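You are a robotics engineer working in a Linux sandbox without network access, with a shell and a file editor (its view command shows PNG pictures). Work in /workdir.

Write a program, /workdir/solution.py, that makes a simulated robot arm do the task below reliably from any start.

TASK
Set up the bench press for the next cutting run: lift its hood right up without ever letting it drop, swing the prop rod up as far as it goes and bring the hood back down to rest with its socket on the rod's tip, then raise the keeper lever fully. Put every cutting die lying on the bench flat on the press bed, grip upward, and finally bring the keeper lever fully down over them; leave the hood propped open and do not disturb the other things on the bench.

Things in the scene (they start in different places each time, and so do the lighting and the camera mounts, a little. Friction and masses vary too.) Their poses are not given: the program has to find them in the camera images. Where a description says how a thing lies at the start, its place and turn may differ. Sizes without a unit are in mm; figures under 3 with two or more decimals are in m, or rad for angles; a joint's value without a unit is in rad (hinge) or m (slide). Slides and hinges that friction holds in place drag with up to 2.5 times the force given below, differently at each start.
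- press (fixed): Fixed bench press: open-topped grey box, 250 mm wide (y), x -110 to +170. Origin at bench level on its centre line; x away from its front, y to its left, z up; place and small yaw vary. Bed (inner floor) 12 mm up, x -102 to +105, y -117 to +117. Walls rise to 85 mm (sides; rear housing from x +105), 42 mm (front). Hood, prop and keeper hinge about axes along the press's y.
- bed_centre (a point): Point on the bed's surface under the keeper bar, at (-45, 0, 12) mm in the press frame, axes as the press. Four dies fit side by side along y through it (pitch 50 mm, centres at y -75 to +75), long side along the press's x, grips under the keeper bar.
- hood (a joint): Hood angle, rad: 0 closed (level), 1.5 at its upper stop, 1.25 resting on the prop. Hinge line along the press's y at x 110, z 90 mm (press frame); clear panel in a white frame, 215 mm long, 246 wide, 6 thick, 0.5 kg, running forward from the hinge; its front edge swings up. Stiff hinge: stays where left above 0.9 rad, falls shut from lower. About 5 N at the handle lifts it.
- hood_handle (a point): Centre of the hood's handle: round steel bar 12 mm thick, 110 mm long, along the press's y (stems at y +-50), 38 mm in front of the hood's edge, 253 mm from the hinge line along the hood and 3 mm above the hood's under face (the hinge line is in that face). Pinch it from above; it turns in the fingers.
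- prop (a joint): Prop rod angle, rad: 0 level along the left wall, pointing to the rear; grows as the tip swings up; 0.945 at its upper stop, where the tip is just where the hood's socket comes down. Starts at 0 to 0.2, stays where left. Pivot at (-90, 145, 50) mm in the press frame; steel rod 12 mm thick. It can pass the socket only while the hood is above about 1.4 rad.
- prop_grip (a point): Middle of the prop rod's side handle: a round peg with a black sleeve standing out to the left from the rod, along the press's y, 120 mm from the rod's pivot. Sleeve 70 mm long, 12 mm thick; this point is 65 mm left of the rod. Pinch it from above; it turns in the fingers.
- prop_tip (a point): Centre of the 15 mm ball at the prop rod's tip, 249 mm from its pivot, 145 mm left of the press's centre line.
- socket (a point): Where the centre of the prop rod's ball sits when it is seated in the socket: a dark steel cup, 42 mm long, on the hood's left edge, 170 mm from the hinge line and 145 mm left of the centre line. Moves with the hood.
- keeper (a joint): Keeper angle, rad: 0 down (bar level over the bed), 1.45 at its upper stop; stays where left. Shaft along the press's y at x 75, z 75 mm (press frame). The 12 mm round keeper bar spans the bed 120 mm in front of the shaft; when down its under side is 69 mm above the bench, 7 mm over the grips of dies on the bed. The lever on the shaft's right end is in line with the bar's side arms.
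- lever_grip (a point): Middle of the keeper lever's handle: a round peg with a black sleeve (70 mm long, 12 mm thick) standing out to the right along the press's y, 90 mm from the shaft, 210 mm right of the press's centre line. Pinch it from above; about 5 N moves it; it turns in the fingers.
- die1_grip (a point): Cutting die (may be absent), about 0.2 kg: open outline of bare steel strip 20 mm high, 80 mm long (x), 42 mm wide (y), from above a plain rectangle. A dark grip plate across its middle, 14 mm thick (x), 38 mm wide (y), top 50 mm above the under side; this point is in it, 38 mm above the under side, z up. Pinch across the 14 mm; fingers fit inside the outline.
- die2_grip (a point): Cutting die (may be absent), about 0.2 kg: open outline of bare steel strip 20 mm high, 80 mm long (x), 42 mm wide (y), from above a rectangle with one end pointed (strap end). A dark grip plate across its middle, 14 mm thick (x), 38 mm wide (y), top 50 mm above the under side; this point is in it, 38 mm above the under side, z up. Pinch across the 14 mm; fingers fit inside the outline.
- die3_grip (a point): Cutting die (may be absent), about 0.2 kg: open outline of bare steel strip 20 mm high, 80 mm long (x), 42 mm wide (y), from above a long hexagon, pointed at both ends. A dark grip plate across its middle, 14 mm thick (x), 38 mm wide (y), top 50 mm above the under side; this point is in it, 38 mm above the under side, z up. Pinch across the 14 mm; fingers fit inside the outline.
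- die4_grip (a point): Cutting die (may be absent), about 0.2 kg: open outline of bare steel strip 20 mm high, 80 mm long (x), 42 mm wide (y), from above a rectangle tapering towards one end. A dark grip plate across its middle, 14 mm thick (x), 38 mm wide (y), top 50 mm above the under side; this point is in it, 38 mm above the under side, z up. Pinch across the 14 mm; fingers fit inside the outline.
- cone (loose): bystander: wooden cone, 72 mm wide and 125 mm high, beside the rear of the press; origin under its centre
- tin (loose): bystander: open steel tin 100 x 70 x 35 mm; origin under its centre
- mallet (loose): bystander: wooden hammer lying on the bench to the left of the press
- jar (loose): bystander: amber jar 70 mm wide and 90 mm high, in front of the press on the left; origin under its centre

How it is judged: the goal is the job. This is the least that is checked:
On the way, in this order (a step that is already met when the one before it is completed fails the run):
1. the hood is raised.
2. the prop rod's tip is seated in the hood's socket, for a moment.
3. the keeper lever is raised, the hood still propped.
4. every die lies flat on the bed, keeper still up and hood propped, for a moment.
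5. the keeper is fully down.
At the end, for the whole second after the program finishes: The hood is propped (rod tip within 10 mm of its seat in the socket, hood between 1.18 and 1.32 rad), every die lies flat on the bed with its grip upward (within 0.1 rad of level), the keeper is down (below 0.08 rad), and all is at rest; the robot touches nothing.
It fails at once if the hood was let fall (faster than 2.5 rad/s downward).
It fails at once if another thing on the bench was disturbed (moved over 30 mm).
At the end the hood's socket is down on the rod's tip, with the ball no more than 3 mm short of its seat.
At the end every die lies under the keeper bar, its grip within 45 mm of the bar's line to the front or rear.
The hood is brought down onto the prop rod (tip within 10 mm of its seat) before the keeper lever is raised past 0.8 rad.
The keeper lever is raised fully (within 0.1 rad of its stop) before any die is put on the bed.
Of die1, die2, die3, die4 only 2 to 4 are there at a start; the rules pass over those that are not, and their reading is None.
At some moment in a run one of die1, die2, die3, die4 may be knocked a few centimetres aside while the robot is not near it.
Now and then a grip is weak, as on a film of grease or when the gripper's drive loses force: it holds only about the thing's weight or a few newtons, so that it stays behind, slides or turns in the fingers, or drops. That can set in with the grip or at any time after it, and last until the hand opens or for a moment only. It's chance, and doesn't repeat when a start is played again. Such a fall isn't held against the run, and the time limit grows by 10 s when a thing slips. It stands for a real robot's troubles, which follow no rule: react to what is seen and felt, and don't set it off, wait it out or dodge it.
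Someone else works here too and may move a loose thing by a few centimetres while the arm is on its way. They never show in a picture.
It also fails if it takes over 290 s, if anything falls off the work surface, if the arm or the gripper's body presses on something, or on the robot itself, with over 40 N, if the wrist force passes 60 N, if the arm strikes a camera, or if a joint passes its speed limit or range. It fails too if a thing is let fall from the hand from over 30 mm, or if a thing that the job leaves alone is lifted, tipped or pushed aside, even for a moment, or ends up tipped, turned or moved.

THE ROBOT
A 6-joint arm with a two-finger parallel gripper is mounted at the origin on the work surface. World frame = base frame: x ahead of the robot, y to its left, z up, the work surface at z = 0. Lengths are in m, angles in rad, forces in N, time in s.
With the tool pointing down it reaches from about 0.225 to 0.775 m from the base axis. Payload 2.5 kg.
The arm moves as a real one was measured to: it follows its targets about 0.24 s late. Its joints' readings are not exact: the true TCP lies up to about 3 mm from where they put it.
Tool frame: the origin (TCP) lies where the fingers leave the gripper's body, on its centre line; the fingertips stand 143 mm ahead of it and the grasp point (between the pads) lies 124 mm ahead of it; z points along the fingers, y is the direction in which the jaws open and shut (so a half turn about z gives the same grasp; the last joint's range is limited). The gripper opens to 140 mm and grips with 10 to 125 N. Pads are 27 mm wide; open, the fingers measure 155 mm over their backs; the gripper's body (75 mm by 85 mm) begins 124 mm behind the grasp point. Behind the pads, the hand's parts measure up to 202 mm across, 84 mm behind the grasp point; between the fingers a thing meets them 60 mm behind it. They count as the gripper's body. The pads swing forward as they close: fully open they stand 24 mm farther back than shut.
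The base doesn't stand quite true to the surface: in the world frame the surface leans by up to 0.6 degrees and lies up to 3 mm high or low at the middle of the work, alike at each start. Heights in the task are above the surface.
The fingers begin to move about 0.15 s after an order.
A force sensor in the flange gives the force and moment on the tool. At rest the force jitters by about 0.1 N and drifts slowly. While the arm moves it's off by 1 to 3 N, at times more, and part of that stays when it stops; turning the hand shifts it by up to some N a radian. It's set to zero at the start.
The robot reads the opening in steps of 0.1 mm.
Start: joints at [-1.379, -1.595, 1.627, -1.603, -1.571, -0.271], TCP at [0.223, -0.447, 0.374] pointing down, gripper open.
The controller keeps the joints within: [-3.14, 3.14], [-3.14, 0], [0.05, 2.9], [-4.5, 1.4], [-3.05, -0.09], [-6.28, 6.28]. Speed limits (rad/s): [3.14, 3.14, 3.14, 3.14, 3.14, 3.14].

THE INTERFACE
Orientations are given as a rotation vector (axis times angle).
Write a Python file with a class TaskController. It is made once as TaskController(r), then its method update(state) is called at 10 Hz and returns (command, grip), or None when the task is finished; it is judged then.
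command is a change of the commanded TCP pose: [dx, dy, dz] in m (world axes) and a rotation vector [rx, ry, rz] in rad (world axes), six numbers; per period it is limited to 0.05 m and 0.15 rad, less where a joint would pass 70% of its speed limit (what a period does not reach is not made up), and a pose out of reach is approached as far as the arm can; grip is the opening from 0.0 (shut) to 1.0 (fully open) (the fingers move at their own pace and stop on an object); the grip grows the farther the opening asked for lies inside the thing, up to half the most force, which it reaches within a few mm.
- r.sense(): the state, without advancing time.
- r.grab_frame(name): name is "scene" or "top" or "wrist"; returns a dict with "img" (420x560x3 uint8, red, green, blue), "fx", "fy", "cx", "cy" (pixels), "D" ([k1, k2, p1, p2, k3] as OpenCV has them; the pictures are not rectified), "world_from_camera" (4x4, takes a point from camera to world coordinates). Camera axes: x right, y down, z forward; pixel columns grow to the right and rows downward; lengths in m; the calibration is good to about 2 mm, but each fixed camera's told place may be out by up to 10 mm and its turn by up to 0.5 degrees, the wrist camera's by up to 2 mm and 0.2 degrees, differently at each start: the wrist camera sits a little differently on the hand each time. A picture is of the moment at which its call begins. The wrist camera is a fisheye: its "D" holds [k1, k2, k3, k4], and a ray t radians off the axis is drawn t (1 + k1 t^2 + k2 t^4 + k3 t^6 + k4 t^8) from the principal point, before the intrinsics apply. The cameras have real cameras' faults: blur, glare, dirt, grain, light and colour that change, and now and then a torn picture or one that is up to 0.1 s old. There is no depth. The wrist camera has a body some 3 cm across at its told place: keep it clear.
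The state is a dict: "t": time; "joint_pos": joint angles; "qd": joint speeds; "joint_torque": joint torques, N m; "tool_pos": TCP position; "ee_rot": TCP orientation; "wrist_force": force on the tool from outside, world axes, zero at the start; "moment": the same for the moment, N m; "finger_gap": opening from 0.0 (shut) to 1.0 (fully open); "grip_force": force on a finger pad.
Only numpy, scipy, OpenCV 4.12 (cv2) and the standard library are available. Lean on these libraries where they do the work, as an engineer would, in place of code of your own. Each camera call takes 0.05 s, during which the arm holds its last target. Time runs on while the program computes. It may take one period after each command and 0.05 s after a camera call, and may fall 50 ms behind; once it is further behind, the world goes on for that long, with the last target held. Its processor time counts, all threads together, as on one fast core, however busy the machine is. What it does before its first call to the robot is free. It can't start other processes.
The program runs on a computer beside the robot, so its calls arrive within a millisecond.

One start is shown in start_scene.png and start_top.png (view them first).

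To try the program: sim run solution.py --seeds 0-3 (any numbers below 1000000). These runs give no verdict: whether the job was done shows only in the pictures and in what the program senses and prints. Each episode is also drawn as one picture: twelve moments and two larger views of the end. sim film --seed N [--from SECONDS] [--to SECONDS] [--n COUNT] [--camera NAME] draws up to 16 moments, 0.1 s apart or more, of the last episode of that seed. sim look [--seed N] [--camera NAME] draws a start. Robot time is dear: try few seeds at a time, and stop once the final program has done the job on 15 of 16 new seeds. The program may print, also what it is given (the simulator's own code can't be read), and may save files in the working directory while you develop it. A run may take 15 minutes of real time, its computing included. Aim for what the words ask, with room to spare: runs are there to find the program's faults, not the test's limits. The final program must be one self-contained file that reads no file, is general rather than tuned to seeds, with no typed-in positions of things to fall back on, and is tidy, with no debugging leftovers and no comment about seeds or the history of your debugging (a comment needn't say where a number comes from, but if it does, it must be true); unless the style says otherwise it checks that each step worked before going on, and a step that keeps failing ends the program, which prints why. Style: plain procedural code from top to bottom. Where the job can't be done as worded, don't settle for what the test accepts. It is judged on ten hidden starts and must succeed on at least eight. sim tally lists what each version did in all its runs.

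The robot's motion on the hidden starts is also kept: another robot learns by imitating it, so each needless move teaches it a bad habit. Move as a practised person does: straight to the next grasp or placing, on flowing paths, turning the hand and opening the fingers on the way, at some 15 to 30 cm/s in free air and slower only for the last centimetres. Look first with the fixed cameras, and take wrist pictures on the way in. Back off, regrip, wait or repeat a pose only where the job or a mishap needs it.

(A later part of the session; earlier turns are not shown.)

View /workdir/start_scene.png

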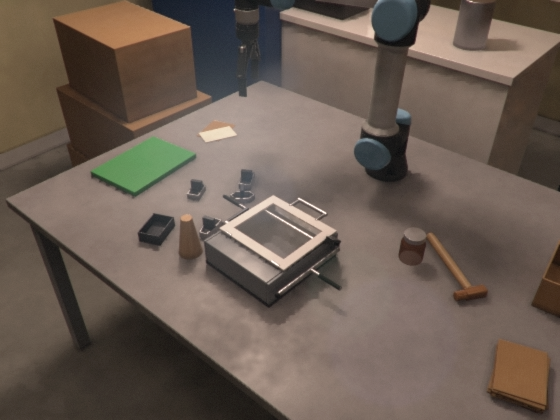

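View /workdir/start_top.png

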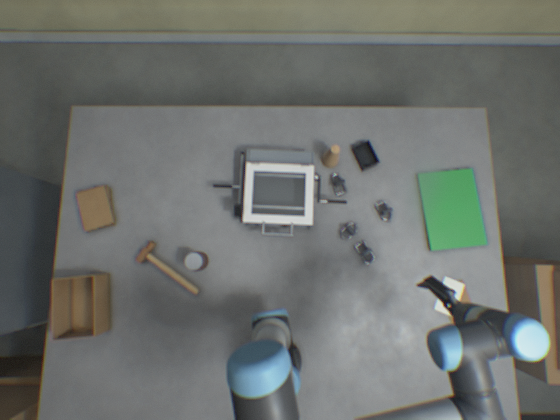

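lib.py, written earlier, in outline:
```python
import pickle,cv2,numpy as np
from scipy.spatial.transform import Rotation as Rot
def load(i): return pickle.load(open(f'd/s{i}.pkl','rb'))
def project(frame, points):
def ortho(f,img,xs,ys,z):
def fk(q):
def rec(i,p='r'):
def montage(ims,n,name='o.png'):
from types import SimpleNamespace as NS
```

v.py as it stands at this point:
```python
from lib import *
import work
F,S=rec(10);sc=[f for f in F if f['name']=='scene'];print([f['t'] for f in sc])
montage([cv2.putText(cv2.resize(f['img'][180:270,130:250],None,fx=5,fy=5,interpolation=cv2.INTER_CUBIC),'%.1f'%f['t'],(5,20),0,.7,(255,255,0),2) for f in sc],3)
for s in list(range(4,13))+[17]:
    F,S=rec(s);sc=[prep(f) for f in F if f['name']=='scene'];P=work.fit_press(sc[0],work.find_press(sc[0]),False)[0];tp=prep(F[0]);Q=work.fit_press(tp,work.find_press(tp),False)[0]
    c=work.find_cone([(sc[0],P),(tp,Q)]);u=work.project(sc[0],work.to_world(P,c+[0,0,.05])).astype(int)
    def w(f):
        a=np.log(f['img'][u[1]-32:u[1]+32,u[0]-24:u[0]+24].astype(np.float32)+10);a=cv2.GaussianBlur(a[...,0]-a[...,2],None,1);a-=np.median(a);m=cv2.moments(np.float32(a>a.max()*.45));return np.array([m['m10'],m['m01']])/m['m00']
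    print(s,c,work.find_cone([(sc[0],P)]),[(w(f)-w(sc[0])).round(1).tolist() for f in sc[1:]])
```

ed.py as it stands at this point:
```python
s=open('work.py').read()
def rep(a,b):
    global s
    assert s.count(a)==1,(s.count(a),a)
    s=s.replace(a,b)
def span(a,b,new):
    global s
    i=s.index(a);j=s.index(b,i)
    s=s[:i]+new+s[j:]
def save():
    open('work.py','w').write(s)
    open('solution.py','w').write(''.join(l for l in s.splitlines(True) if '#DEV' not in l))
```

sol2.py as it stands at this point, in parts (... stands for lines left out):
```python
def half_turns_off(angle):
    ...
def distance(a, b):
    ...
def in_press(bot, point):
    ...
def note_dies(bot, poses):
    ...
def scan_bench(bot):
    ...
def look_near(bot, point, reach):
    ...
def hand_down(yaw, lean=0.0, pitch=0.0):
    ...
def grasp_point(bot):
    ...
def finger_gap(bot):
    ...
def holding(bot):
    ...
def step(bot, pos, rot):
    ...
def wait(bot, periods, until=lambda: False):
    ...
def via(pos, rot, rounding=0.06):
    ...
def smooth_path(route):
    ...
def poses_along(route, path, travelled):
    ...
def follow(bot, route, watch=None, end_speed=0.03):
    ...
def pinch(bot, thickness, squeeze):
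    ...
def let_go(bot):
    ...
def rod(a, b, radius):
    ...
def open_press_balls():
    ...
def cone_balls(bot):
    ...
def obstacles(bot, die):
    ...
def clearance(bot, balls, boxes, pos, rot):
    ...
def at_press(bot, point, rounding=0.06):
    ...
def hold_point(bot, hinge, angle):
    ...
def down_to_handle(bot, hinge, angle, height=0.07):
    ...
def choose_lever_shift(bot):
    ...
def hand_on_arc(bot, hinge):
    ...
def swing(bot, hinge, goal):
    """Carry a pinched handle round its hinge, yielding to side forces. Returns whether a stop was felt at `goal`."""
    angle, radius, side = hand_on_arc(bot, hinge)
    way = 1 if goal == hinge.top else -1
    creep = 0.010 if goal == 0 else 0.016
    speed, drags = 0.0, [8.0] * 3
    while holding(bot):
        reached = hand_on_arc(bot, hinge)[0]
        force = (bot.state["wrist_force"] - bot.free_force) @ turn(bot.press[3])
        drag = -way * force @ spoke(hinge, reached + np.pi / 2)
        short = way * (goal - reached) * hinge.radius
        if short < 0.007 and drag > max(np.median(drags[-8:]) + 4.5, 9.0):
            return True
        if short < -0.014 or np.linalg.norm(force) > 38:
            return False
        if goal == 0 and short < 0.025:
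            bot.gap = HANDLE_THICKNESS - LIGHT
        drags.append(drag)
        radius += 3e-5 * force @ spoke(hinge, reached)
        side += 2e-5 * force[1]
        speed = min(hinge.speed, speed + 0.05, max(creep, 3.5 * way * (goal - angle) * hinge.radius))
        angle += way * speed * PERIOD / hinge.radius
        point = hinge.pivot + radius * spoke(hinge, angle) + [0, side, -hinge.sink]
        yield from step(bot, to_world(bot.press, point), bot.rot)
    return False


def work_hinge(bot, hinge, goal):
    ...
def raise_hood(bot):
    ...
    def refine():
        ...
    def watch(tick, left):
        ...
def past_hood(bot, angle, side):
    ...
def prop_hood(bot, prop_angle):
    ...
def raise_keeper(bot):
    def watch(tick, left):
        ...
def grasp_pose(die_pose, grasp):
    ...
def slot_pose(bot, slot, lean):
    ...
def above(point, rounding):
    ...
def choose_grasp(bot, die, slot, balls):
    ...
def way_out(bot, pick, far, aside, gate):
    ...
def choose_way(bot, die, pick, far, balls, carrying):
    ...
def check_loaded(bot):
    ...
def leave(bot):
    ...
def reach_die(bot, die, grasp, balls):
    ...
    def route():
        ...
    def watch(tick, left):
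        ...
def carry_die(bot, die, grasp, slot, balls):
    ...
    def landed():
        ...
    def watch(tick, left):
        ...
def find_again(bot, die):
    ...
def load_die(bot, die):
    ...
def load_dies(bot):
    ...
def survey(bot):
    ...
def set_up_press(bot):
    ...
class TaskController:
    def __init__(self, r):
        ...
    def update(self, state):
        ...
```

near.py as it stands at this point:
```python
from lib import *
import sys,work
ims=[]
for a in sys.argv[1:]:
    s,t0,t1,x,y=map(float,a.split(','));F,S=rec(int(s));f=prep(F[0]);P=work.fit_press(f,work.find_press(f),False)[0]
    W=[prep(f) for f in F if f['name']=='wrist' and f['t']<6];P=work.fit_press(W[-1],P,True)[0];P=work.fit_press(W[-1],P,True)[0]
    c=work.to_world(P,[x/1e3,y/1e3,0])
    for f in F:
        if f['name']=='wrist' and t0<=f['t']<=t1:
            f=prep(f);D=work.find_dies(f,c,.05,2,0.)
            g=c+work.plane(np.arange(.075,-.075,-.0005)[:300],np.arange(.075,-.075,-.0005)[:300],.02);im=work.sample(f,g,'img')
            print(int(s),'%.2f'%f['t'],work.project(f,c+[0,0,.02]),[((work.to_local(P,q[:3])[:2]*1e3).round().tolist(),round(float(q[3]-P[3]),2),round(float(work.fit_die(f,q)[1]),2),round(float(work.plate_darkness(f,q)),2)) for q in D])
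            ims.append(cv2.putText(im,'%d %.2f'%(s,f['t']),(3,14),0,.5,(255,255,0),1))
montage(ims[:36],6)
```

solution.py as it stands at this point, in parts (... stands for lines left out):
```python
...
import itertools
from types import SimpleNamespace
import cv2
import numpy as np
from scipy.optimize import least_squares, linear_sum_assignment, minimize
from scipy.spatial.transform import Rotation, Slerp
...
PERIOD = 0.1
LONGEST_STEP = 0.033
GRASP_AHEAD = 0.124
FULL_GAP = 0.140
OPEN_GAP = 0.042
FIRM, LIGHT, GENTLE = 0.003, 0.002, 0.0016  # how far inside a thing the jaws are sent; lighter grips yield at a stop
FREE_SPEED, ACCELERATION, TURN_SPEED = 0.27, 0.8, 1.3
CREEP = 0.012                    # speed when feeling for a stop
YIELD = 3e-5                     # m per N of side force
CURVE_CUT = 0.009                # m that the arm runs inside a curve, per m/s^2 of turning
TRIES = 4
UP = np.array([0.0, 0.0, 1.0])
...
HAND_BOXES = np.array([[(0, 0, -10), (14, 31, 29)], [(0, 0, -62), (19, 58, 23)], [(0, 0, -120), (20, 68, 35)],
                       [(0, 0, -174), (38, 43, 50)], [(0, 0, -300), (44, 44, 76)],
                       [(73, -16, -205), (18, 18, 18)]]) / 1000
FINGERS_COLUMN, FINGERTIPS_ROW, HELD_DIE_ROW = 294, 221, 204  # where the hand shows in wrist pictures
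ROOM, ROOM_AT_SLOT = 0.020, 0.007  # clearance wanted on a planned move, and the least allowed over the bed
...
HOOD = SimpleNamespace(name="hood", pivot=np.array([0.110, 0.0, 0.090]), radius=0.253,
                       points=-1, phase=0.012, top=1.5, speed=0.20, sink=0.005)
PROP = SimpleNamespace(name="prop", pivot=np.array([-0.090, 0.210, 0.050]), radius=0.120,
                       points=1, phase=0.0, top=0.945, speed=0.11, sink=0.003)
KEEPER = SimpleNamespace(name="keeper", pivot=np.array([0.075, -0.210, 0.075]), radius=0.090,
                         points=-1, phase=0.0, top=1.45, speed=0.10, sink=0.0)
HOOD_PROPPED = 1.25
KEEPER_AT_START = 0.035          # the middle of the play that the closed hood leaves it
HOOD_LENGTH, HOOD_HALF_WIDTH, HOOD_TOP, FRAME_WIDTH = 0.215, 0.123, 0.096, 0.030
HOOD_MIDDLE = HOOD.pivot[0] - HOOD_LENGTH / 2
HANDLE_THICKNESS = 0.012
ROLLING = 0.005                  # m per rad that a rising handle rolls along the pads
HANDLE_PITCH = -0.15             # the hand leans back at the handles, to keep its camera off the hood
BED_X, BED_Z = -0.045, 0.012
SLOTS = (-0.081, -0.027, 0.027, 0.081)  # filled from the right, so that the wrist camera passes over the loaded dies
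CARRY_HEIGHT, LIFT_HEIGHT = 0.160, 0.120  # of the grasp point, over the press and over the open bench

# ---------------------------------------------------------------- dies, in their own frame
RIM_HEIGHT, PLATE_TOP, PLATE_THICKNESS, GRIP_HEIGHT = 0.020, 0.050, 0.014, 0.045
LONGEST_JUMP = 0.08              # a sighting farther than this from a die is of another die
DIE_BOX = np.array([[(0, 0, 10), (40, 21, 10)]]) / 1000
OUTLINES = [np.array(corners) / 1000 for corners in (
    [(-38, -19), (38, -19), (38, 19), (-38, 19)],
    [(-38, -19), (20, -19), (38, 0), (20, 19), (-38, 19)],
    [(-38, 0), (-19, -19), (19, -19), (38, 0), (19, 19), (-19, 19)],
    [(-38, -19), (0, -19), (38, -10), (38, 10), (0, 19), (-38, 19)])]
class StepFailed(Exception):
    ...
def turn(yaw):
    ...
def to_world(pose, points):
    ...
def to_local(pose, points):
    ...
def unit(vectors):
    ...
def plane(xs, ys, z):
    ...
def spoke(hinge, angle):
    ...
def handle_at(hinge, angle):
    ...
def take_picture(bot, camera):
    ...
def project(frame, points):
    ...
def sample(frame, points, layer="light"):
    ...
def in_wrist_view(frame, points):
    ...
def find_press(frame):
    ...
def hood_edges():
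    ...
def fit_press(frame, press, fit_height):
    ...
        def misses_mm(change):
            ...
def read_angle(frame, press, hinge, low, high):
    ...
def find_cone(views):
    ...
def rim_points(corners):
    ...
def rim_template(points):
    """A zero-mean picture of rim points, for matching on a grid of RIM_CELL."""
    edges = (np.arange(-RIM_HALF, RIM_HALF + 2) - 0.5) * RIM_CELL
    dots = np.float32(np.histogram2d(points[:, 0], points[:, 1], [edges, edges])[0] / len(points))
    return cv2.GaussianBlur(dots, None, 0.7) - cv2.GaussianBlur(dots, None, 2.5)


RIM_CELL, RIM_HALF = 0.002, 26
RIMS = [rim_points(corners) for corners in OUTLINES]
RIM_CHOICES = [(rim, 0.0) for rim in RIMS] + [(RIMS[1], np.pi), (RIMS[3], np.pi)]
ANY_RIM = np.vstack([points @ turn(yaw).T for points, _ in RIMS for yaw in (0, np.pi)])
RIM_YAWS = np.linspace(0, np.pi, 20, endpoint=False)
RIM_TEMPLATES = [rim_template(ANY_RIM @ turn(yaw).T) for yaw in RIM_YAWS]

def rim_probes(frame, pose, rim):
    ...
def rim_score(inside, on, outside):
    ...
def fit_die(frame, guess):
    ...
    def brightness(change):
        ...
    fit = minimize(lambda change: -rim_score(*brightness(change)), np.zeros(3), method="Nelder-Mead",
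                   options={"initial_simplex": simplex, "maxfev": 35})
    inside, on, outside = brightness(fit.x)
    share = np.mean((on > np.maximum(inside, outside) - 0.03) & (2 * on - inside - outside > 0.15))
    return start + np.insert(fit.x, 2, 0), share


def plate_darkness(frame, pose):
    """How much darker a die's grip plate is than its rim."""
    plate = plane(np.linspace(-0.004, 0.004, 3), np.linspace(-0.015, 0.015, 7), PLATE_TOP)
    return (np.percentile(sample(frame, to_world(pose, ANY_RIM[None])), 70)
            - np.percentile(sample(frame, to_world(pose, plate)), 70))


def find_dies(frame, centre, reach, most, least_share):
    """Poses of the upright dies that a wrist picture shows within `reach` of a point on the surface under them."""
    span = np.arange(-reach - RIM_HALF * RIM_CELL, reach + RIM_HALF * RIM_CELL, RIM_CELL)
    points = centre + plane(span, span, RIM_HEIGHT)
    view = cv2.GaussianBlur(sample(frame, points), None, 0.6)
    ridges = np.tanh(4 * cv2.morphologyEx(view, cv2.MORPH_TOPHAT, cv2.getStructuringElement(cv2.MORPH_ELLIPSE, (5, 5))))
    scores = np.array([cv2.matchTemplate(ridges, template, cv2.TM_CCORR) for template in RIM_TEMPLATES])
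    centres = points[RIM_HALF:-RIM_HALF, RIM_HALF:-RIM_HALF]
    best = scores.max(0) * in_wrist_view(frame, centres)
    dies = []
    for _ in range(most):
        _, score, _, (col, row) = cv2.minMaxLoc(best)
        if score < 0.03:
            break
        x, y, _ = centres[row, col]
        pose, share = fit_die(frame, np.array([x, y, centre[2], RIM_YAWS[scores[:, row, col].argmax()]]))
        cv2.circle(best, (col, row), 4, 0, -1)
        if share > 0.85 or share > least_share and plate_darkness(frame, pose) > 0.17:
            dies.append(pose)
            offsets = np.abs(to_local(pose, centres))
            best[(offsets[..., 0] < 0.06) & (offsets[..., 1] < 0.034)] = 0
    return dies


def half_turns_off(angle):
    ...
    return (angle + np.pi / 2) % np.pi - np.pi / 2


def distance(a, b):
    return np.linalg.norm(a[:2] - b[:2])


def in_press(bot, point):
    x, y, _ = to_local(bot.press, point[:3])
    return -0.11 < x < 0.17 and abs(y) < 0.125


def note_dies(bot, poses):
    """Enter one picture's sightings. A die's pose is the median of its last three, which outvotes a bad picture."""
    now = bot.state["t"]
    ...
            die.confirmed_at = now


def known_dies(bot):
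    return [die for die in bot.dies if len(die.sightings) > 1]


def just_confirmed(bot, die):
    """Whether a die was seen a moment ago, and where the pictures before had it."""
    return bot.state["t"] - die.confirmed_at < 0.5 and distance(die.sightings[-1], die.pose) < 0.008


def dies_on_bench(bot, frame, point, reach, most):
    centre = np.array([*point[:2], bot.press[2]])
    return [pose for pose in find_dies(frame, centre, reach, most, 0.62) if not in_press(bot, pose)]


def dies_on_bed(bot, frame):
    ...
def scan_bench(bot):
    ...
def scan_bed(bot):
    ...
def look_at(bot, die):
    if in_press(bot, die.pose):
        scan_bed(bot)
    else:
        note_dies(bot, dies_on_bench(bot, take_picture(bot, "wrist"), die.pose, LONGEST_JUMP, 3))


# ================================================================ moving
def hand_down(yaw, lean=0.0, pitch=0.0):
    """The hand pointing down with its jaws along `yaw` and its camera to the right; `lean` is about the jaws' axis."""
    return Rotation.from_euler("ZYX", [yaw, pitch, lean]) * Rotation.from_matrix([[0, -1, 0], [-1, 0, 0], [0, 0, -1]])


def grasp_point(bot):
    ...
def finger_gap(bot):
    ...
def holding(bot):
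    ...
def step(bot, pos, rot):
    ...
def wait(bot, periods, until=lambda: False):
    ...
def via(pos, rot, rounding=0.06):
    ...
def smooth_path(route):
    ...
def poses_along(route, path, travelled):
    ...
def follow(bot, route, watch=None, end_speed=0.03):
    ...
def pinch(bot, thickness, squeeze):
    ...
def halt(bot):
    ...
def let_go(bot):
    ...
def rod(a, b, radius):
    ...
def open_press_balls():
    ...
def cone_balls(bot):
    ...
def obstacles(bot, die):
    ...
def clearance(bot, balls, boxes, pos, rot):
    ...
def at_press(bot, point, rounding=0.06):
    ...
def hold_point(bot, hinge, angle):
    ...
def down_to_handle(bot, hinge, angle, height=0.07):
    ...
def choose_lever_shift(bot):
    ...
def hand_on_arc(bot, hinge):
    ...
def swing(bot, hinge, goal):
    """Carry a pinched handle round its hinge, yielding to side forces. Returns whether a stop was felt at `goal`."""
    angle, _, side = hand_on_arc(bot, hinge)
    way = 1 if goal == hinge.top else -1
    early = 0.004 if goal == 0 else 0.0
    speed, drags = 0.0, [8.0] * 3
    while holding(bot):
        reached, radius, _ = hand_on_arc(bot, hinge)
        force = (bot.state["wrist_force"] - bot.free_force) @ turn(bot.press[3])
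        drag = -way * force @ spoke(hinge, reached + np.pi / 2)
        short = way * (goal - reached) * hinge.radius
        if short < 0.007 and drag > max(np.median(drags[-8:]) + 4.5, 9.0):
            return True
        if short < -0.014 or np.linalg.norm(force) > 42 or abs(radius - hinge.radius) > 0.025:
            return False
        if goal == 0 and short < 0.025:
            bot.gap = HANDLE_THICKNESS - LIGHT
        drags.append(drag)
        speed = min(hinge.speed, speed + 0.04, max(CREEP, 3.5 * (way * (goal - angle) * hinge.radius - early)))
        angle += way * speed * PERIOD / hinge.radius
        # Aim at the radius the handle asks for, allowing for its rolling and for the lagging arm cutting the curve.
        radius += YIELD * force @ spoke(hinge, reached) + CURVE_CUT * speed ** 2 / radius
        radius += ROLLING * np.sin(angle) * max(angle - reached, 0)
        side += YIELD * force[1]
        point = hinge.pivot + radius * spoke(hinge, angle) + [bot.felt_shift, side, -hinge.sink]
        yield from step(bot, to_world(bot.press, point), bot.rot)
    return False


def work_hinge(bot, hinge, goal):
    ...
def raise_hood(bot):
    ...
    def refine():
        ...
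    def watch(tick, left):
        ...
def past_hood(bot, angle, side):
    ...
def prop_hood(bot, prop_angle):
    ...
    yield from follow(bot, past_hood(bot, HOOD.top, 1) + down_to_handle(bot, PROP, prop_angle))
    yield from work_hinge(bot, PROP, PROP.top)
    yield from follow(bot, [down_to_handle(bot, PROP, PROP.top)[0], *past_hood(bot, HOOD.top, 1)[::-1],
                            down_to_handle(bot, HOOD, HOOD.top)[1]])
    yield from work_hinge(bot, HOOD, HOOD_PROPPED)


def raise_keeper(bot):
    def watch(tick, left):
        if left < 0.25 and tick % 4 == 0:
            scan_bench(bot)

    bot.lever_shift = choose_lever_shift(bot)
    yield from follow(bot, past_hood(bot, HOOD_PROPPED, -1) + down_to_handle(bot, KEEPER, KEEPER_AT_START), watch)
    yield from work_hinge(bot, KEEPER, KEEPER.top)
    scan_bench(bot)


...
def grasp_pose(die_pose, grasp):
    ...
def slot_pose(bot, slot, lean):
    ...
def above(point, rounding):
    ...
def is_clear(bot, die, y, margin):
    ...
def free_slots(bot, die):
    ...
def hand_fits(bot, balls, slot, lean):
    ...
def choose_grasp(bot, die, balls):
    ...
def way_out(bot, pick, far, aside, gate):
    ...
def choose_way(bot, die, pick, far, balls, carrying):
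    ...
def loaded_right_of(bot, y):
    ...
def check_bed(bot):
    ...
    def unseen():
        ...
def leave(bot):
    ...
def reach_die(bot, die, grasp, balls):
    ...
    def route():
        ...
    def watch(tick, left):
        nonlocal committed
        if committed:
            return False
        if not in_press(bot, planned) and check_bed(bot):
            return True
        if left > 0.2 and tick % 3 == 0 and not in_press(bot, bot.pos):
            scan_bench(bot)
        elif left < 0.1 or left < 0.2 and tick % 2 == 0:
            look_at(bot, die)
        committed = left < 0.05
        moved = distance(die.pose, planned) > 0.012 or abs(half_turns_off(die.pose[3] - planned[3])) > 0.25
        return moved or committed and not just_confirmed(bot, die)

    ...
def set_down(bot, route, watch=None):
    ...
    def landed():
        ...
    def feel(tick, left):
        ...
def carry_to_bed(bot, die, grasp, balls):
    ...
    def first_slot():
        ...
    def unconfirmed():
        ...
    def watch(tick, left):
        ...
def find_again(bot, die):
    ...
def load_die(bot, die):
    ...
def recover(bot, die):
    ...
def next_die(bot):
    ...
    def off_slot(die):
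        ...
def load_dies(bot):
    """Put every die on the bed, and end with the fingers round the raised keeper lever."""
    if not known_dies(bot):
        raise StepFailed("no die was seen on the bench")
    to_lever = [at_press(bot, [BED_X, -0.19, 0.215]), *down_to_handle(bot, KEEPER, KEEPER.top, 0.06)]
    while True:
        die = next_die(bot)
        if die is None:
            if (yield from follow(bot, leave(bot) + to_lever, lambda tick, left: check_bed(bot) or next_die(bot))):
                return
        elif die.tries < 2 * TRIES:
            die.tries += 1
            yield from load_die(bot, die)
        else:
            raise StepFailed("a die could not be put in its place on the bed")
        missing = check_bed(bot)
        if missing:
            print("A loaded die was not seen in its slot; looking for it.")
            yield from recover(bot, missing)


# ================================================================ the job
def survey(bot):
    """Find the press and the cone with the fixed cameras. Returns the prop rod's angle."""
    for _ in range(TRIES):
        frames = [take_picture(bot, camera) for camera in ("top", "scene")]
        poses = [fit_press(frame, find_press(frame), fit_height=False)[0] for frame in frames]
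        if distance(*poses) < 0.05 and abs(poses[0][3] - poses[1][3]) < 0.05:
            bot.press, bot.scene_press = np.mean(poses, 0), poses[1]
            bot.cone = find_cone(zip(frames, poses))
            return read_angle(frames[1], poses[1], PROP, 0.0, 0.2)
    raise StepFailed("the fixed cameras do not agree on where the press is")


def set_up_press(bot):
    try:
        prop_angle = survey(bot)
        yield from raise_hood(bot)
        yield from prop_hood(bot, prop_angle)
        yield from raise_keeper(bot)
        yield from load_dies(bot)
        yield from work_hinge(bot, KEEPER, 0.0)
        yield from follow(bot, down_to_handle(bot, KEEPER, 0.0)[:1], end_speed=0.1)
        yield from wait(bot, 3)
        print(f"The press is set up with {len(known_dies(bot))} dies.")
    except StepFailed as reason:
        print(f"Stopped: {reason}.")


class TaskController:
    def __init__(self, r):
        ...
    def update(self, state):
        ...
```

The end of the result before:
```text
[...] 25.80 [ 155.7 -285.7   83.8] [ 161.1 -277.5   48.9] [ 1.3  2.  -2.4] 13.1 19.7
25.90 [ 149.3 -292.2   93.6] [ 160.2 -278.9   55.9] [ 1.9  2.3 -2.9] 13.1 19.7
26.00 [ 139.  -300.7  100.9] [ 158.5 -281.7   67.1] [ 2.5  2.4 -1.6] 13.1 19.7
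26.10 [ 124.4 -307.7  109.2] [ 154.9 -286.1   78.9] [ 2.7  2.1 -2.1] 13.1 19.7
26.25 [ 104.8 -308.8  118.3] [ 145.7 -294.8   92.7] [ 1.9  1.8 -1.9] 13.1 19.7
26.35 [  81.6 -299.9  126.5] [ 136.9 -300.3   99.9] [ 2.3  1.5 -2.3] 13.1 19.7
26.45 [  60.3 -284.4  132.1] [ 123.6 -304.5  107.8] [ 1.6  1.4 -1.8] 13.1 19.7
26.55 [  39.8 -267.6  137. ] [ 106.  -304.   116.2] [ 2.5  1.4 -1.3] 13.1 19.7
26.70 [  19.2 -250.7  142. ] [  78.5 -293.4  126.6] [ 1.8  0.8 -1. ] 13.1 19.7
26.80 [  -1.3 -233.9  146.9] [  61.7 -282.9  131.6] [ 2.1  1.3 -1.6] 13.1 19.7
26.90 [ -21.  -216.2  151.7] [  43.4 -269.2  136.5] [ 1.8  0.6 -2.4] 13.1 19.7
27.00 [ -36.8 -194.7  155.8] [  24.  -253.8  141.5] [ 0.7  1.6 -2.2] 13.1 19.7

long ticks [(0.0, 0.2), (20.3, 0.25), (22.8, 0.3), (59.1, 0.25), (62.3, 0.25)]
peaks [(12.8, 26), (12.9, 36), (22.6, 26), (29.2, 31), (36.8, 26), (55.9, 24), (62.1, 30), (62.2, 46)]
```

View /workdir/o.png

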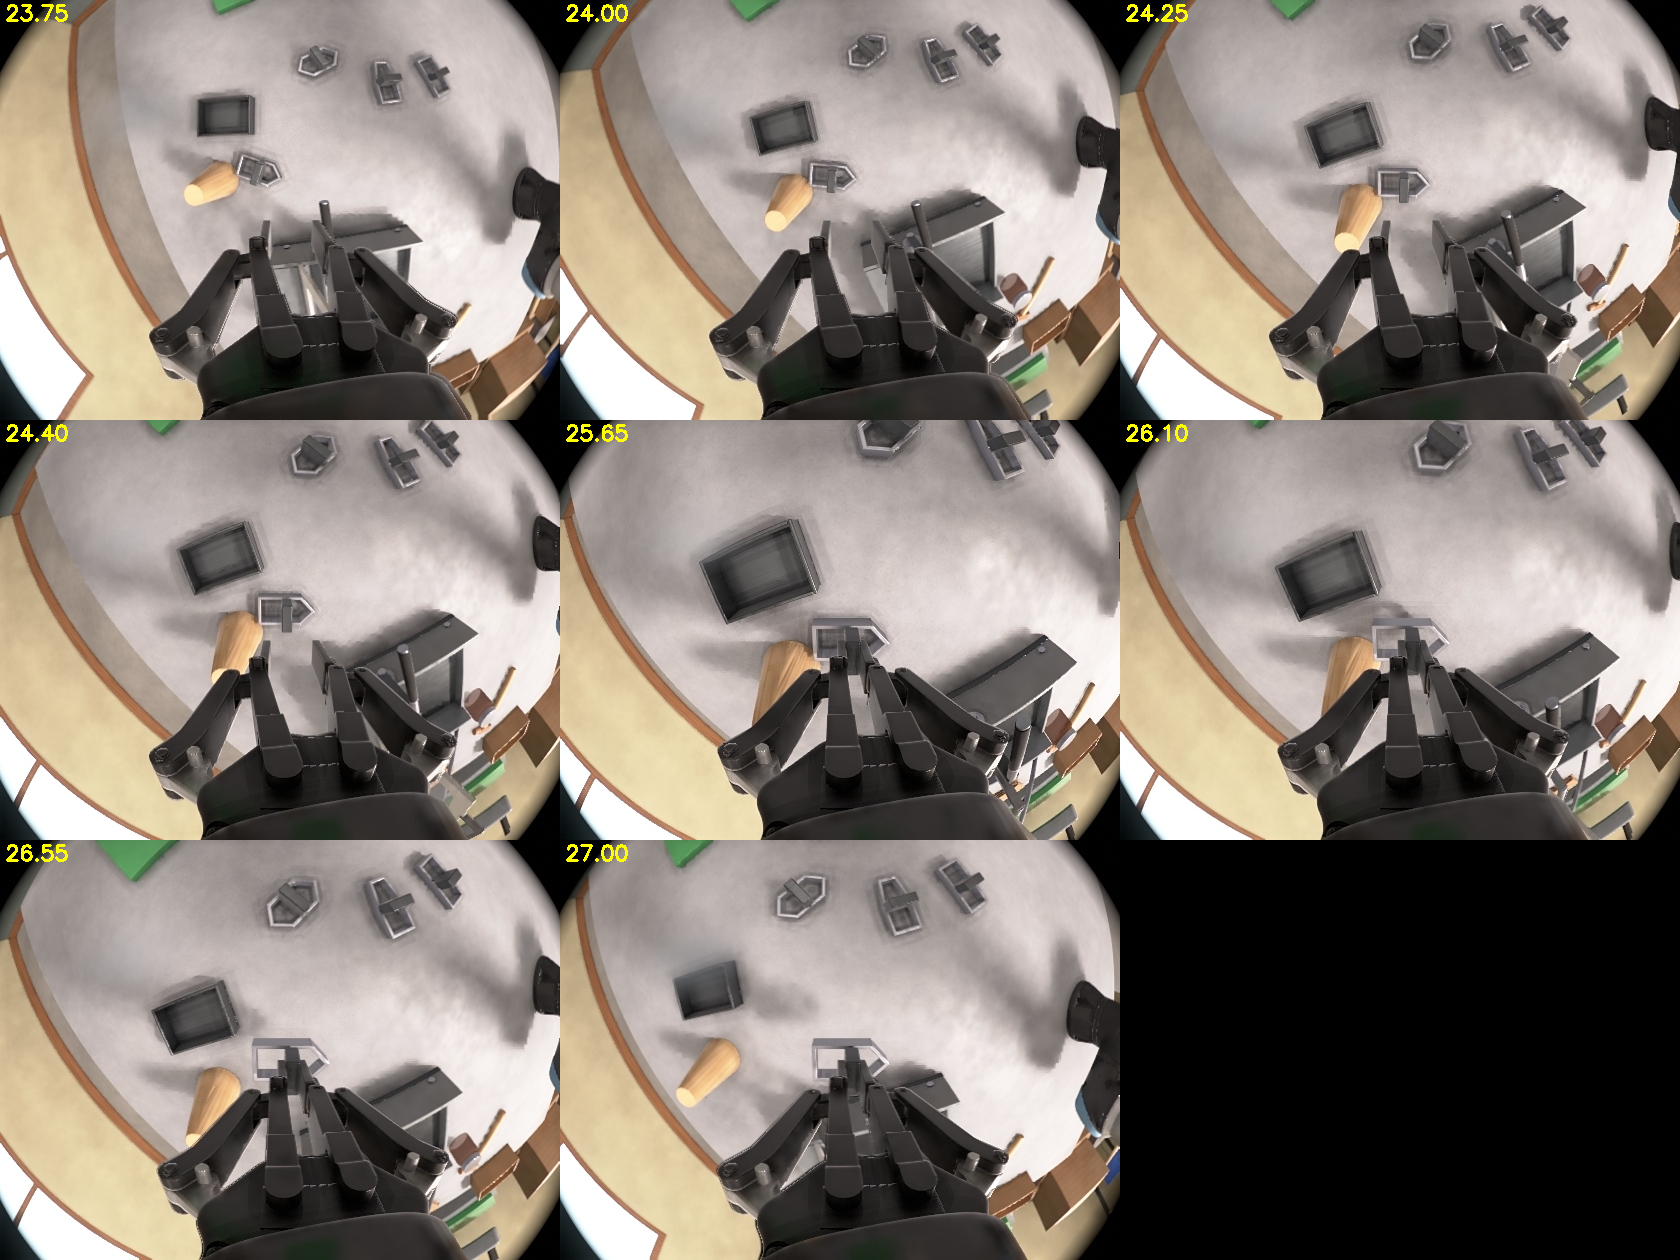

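```bash
cd /workdir; cat > v.py <<'E'
from lib import *
import work
ims=[];im2=[]
hp=lambda a,s:cv2.GaussianBlur(a,None,s/8)-cv2.GaussianBlur(a,None,s)
for s in list(range(4,13))+[17]:
    F,S=rec(s);sc=[prep(f) for f in F if f['name']=='scene'];tp=[prep(f) for f in F if f['name']=='top']
    for a,b in ((0,1),(1,-1)):
        ims.append(cv2.putText(cv2.resize(np.uint8(np.clip(128+200*hp(sc[b]['light']-sc[a]['light'],6)[185:285,115:235],0,255)),None,fx=3,fy=3),'%d %s'%(s,'before' if a==0 else 'after'),(3,14),0,.5,255)[...,None].repeat(3,2))
    if s==11: continue
    Q=work.fit_press(tp[0],work.find_press(tp[0]),False)[0]
    g=work.to_world(Q,work.plane(np.arange(.11,-.12,-.001),np.arange(.14,-.14,-.001),.032))
    V=[work.sample(f,g) for f in tp]
    for now,ref in ((5,3),(7,1)):
        im2.append(work.sample(tp[now],g,'img'))
        im2.append(np.uint8(np.clip(128+400*hp((V[now]+V[now+1]-V[ref]-V[ref+1])/2,20),0,255))[...,None].repeat(3,2))
montage(ims,4);montage(im2,8,'w.png')
E
python3 v.py
```

View /workdir/o.png

View /workdir/w.png

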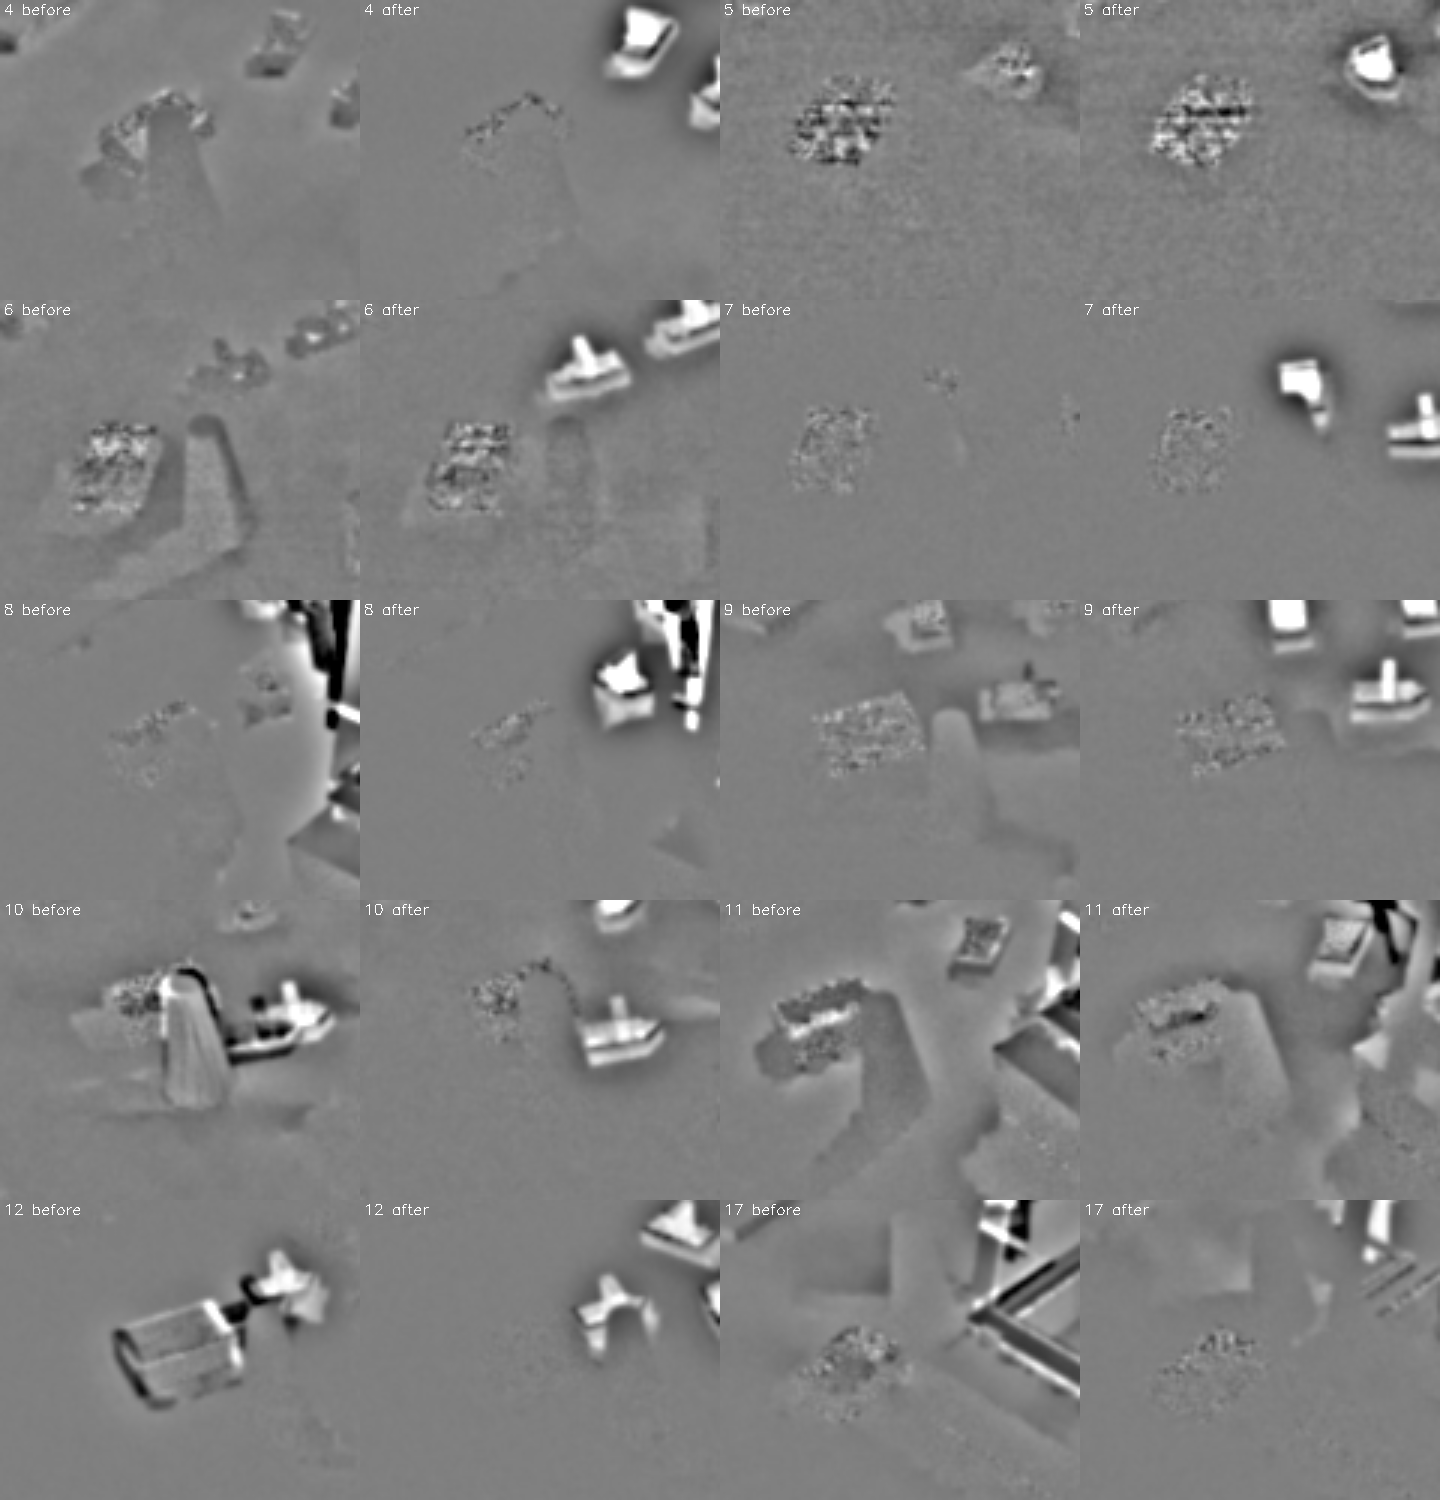

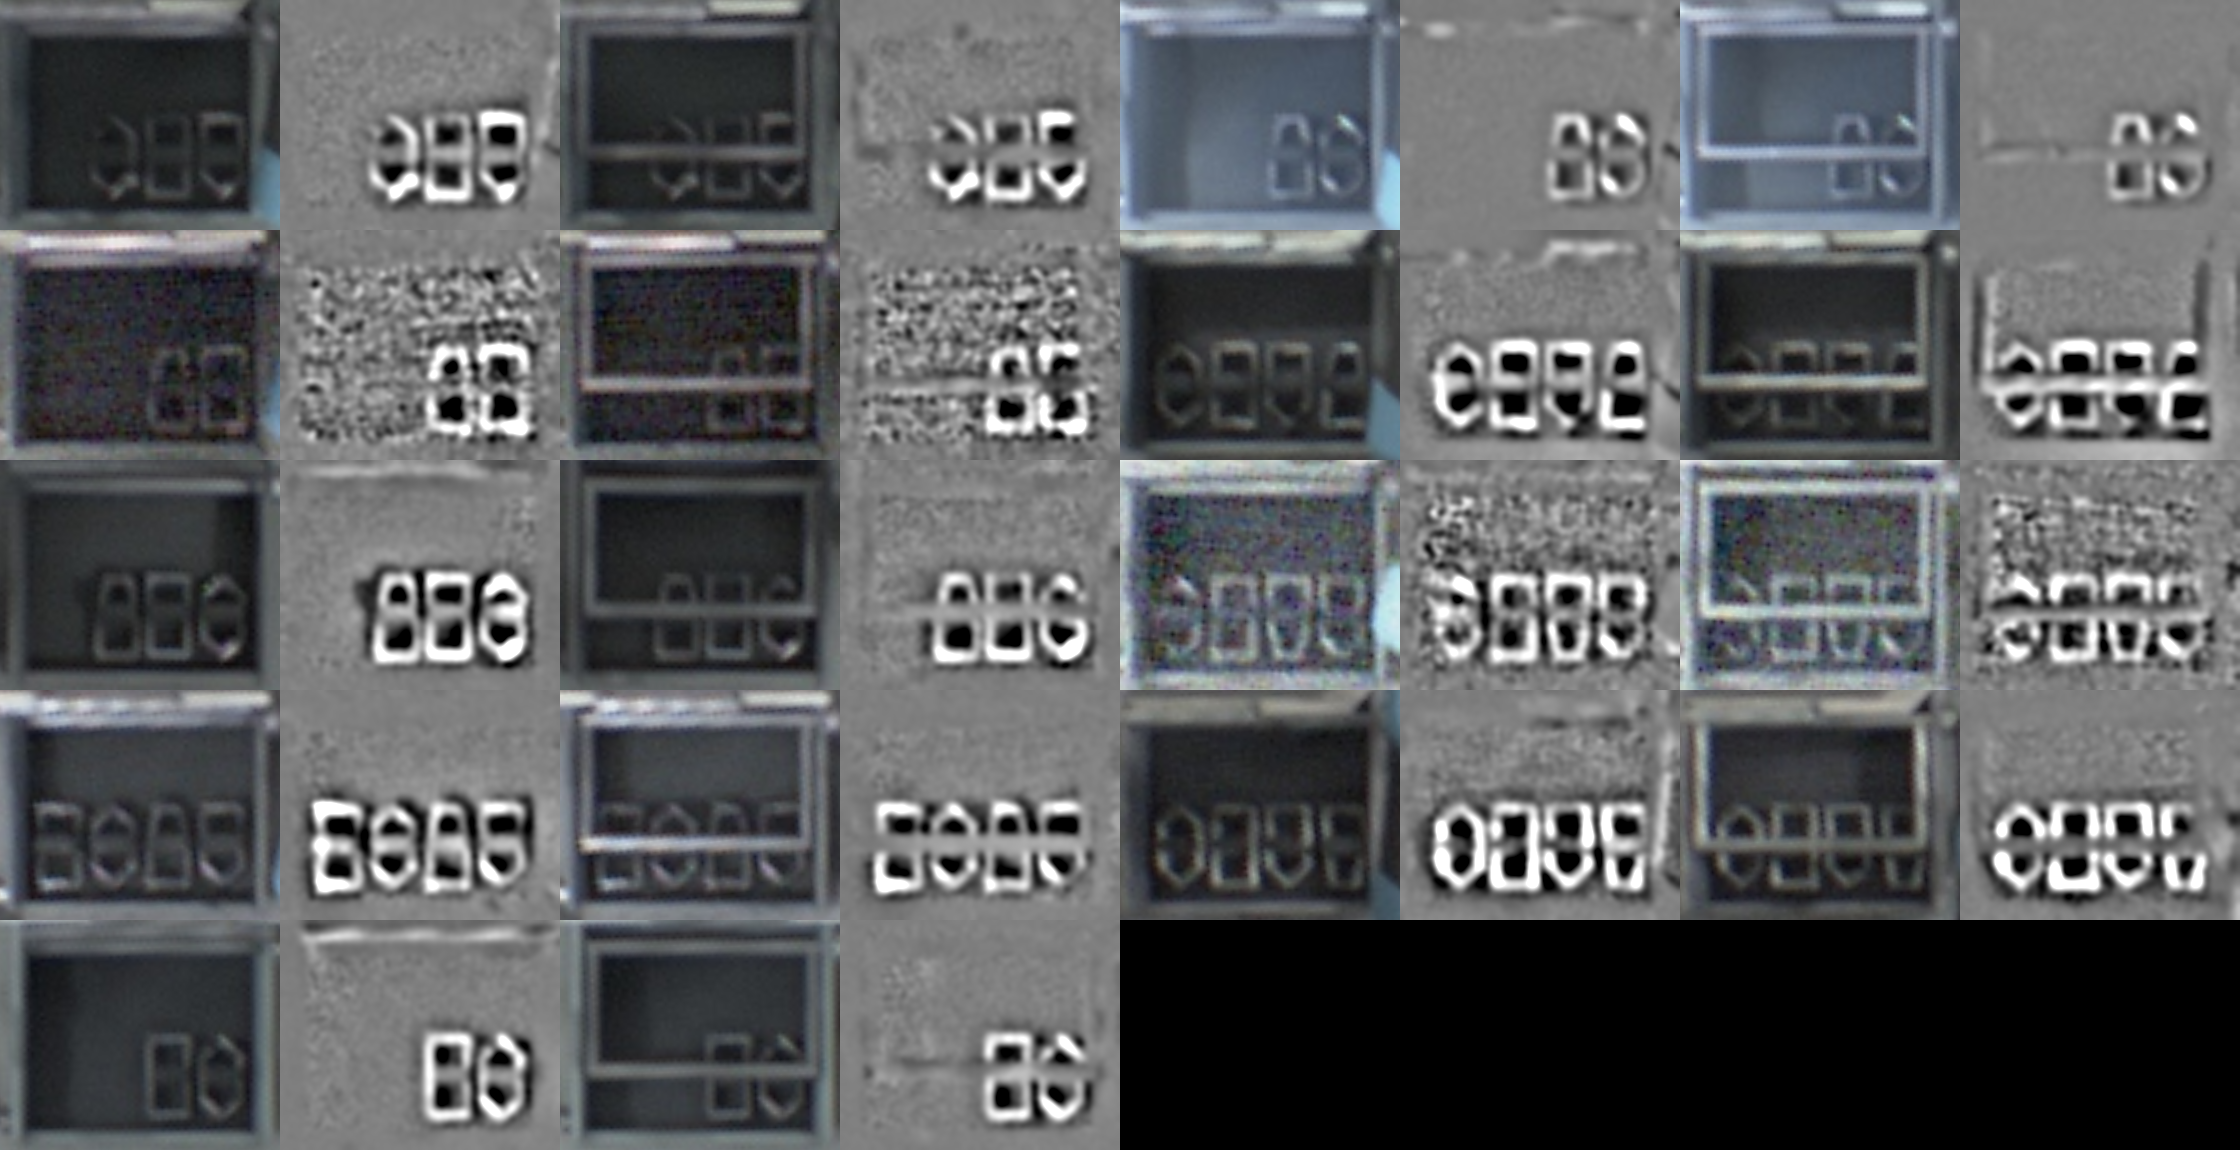

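```bash
cd /workdir; python3 - <<'E'
import ed
from ed import *
ed.s=''.join(l for l in ed.s.splitlines(True) if '("top","top","scene")' not in l and 'elif tick % 4 == 0: take' not in l)
span("def plate_darkness","def find_dies",'''def looks_like_die(frame, pose, share, least_share):
    """Whether a fit is a die: seen steeply, its rim about as bright as the ground, and clear or round a dark plate."""
    def brightness(points):
        return np.percentile(sample(frame, to_world(pose, points.reshape(1, -1, 3))), 70)

    rim = brightness(ANY_RIM)
    ground = brightness(ANY_RIM * [1.8, 3.0, 0.0])
    plate = brightness(plane(np.linspace(-0.004, 0.004, 3), np.linspace(-0.015, 0.015, 7), PLATE_TOP))
    if distance(frame["eye"], pose) > 1.1 * frame["eye"][2] or rim < ground - 0.36:
        return False
    partly_hidden = in_wrist_view(frame, to_world(pose, ANY_RIM)).mean() < 0.9
    return share > 0.85 or share > max(least_share, 0.76 * partly_hidden) and rim - plate > 0.17


''')
rep("if share > 0.85 or share > least_share and plate_darkness(frame, pose) > 0.17:","if looks_like_die(frame, pose, share, least_share):")
rep('''def in_press(bot, point):
    x, y, _ = to_local(bot.press, point[:3])
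    return -0.11 < x < 0.17 and abs(y) < 0.125''','''def in_press(bot, point, margin=0.0):
    x, y, _ = to_local(bot.press, point[:3])
    return -0.11 - margin < x < 0.17 + margin and abs(y) < 0.125 + margin''')
rep("0.62) if not in_press(bot, pose)]","0.62) if not in_press(bot, pose, 0.015)]")
rep('''def just_confirmed(bot, die):''','''def just_confirmed(bot, die, lean=0.0):''')
rep('''    """Whether a die was seen a moment ago, and where the pictures before had it."""''','''    """Whether a die was just seen where the pictures before had it. A leaning hand loses sight of it sooner."""''')
rep('''die.confirmed_at < 0.5 and''','''die.confirmed_at < 0.5 + 4 * lean ** 2 and''')
rep("committed and not just_confirmed(bot, die)","committed and not just_confirmed(bot, die, grasp.lean)")
rep("    early = 0.004 if goal == 0 else 0.0\n","    creep, early = (0.008, 0.002) if goal == 0 else (CREEP, 0.0)  # the keeper's lower stop is the hardest\n")
rep("max(CREEP, 3.5 *","max(creep, 3.5 *")
rep('''# ================================================================ moving''','''def bed_from_top(bot):
    """The bed at the height of the dies' rims, as the top camera shows it."""
    return np.mean([sample(take_picture(bot, "top"), to_world(bot.top_press, BED_GRID)) for _ in range(2)], 0)


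def rim_behind_row(bot, empty_bed):
    """Whether the top camera shows a rim well behind the row of dies, judged against the empty bed."""
    change = bed_from_top(bot) - empty_bed
    lines = cv2.GaussianBlur(change, None, 1.5) - cv2.GaussianBlur(change, None, 5)
    strength = cv2.GaussianBlur(np.maximum(lines, 0), None, 4)
    x, y = BED_GRID[..., 0], np.abs(BED_GRID[..., 1])
    row, behind = strength[(np.abs(x - BED_X) < 0.04) & (y < 0.09)], strength[(x > 0.032) & (x < 0.055) & (y < 0.09)]
    print("rear %.2f"%(behind.max()/np.percentile(row, 80)),end="; ")  #DEV
    bot.dbg=[strength[(x>-.025)&(x<0)&(np.abs(BED_GRID[...,1]-s)<.012)].max()/np.percentile(row,80) for s in SLOTS]  #DEV
    return behind.max() > 0.5 * np.percentile(row, 80)


# ================================================================ moving''')
rep("RIM_CELL, RIM_HALF =","BED_GRID = plane(np.arange(-0.11, 0.09, 0.002), np.arange(-0.12, 0.12, 0.002), BED_Z + RIM_HEIGHT)\nRIM_CELL, RIM_HALF =")
rep("bot.press, bot.scene_press = np.mean(poses, 0), poses[1]","bot.top_press, bot.scene_press = poses\n            bot.press = np.mean(poses, 0)")
rep('''def raise_keeper(bot):
''','''def raise_keeper(bot):
    """Raise the keeper. Returns the empty bed as the top camera showed it with the keeper down and up."""
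''')
rep('''    yield from work_hinge(bot, KEEPER, KEEPER.top)
    scan_bench(bot)
''','''    with_keeper_down = bed_from_top(bot)
    yield from work_hinge(bot, KEEPER, KEEPER.top)
    scan_bench(bot)
    return with_keeper_down, bed_from_top(bot)
''')
rep('''# ================================================================ the job''','''def tidy_bed(bot):
    """From the raised lever, look over the bed, put back any die that is out of the row, and return to the lever."""
    def watch(tick, left):
        if left < 0.15:
            scan_bed(bot)

    print("A die seems to have been knocked out of the row; looking over the bed.")
    yield from follow(bot, [*leave(bot), at_press(bot, BESIDE_HOOD), above(slot_pose(bot, 0.1, 0.0), 0.0)], watch)
    yield from load_dies(bot)


def lower_keeper(bot, empty_down, empty_up):
    """Bring the keeper down over the dies, making sure before and after that none has left the row."""
    if rim_behind_row(bot, empty_up):
        yield from tidy_bed(bot)
        yield from work_hinge(bot, KEEPER, 0.0)
    else:
        yield from work_hinge(bot, KEEPER, 0.0)
        if rim_behind_row(bot, empty_down):
            yield from work_hinge(bot, KEEPER, KEEPER.top)
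            yield from tidy_bed(bot)
            yield from work_hinge(bot, KEEPER, 0.0)
    yield from follow(bot, down_to_handle(bot, KEEPER, 0.0)[:1], end_speed=0.1)
    yield from wait(bot, 3)


# ================================================================ the job''')
rep("at_press(bot, [BED_X, -0.19, 0.215])","at_press(bot, BESIDE_HOOD)")
rep("CARRY_HEIGHT, LIFT_HEIGHT =","BESIDE_HOOD = (BED_X, -0.19, 0.215)  # on the way between the bed and the raised lever\nCARRY_HEIGHT, LIFT_HEIGHT =")
rep("        yield from raise_keeper(bot)\n","        empty_bed = yield from raise_keeper(bot)\n")
rep('''        yield from work_hinge(bot, KEEPER, 0.0)
        yield from follow(bot, down_to_handle(bot, KEEPER, 0.0)[:1], end_speed=0.1)
        yield from wait(bot, 3)
''','''        yield from lower_keeper(bot, *empty_bed)
''')
save()
E
cat > v.py <<'E'
from lib import *
import work
for s in list(range(4,11))+[12,17]:
    F,S=rec(s);tp=[f for f in F if f['name']=='top'];f=prep(tp[0]);Q=work.fit_press(f,work.find_press(f),False)[0]
    for now,ref in ((5,3),(7,1)):
        it=iter([tp[ref],tp[ref+1],tp[now],tp[now+1]]);b=NS(held=None,top_press=Q,r=NS(grab_frame=lambda n:next(it)))
        print(work.rim_behind_row(b,work.bed_from_top(b)),s,np.round(b.dbg,2))
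    W=[prep(f) for f in F if f['name']=='wrist'];P=work.fit_press([f for f in W if f['t']<6][-1],Q,True)[0];o=[]
    old=work.looks_like_die
    def spy(f,p,sh,l):
        r=old(f,p,sh,l)
        if sh>.9: o.append(r)
        return r
    work.looks_like_die=spy
    for f in W:
        if f['t']>25 and work.in_press(NS(press=P),f['st']['tool_pos']): work.dies_on_bed(NS(press=P),f)
    work.looks_like_die=old;print('bed accepted',sum(o),len(o))
E
python3 v.py; sed -i 's/,round(float(work.plate_darkness(f,q)),2)//' bed.py near.py
```

```text
rear 0.16; False 4 [2.65 0.64 1.15 0.16]
rear 0.14; False 4 [2.51 0.61 0.94 0.17]
bed accepted 22 22
rear 0.07; False 5 [3.93 2.29 0.07 0.11]
rear 0.09; False 5 [3.83 2.22 0.16 0.11]
bed accepted 7 7
rear 0.72; True 6 [2.06 1.74 0.3  0.34]
rear 0.89; True 6 [1.92 1.42 0.52 0.42]
bed accepted 6 6
rear 0.10; False 7 [1.86 1.81 1.86 0.96]
rear 0.25; False 7 [1.66 1.86 1.78 0.85]
bed accepted 18 18
rear 0.09; False 8 [2.09 1.52 1.1  0.22]
rear 0.21; False 8 [1.62 0.72 1.47 0.15]
bed accepted 19 20
rear 0.51; True 9 [1.03 1.32 1.44 2.18]
rear 0.44; False 9 [0.88 1.39 1.47 1.77]
bed accepted 68 68
rear 0.13; False 10 [1.48 1.34 1.19 2.75]
rear 0.11; False 10 [1.68 1.75 1.53 1.82]
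bed accepted 31 31
rear 0.17; False 12 [1.22 0.78 0.85 1.02]
rear 0.12; False 12 [1.06 1.13 0.99 1.  ]
bed accepted 36 39
rear 0.12; False 17 [1.86 1.61 0.09 0.12]
rear 0.22; False 17 [2.15 1.71 0.16 0.18]
bed accepted 8 8
```

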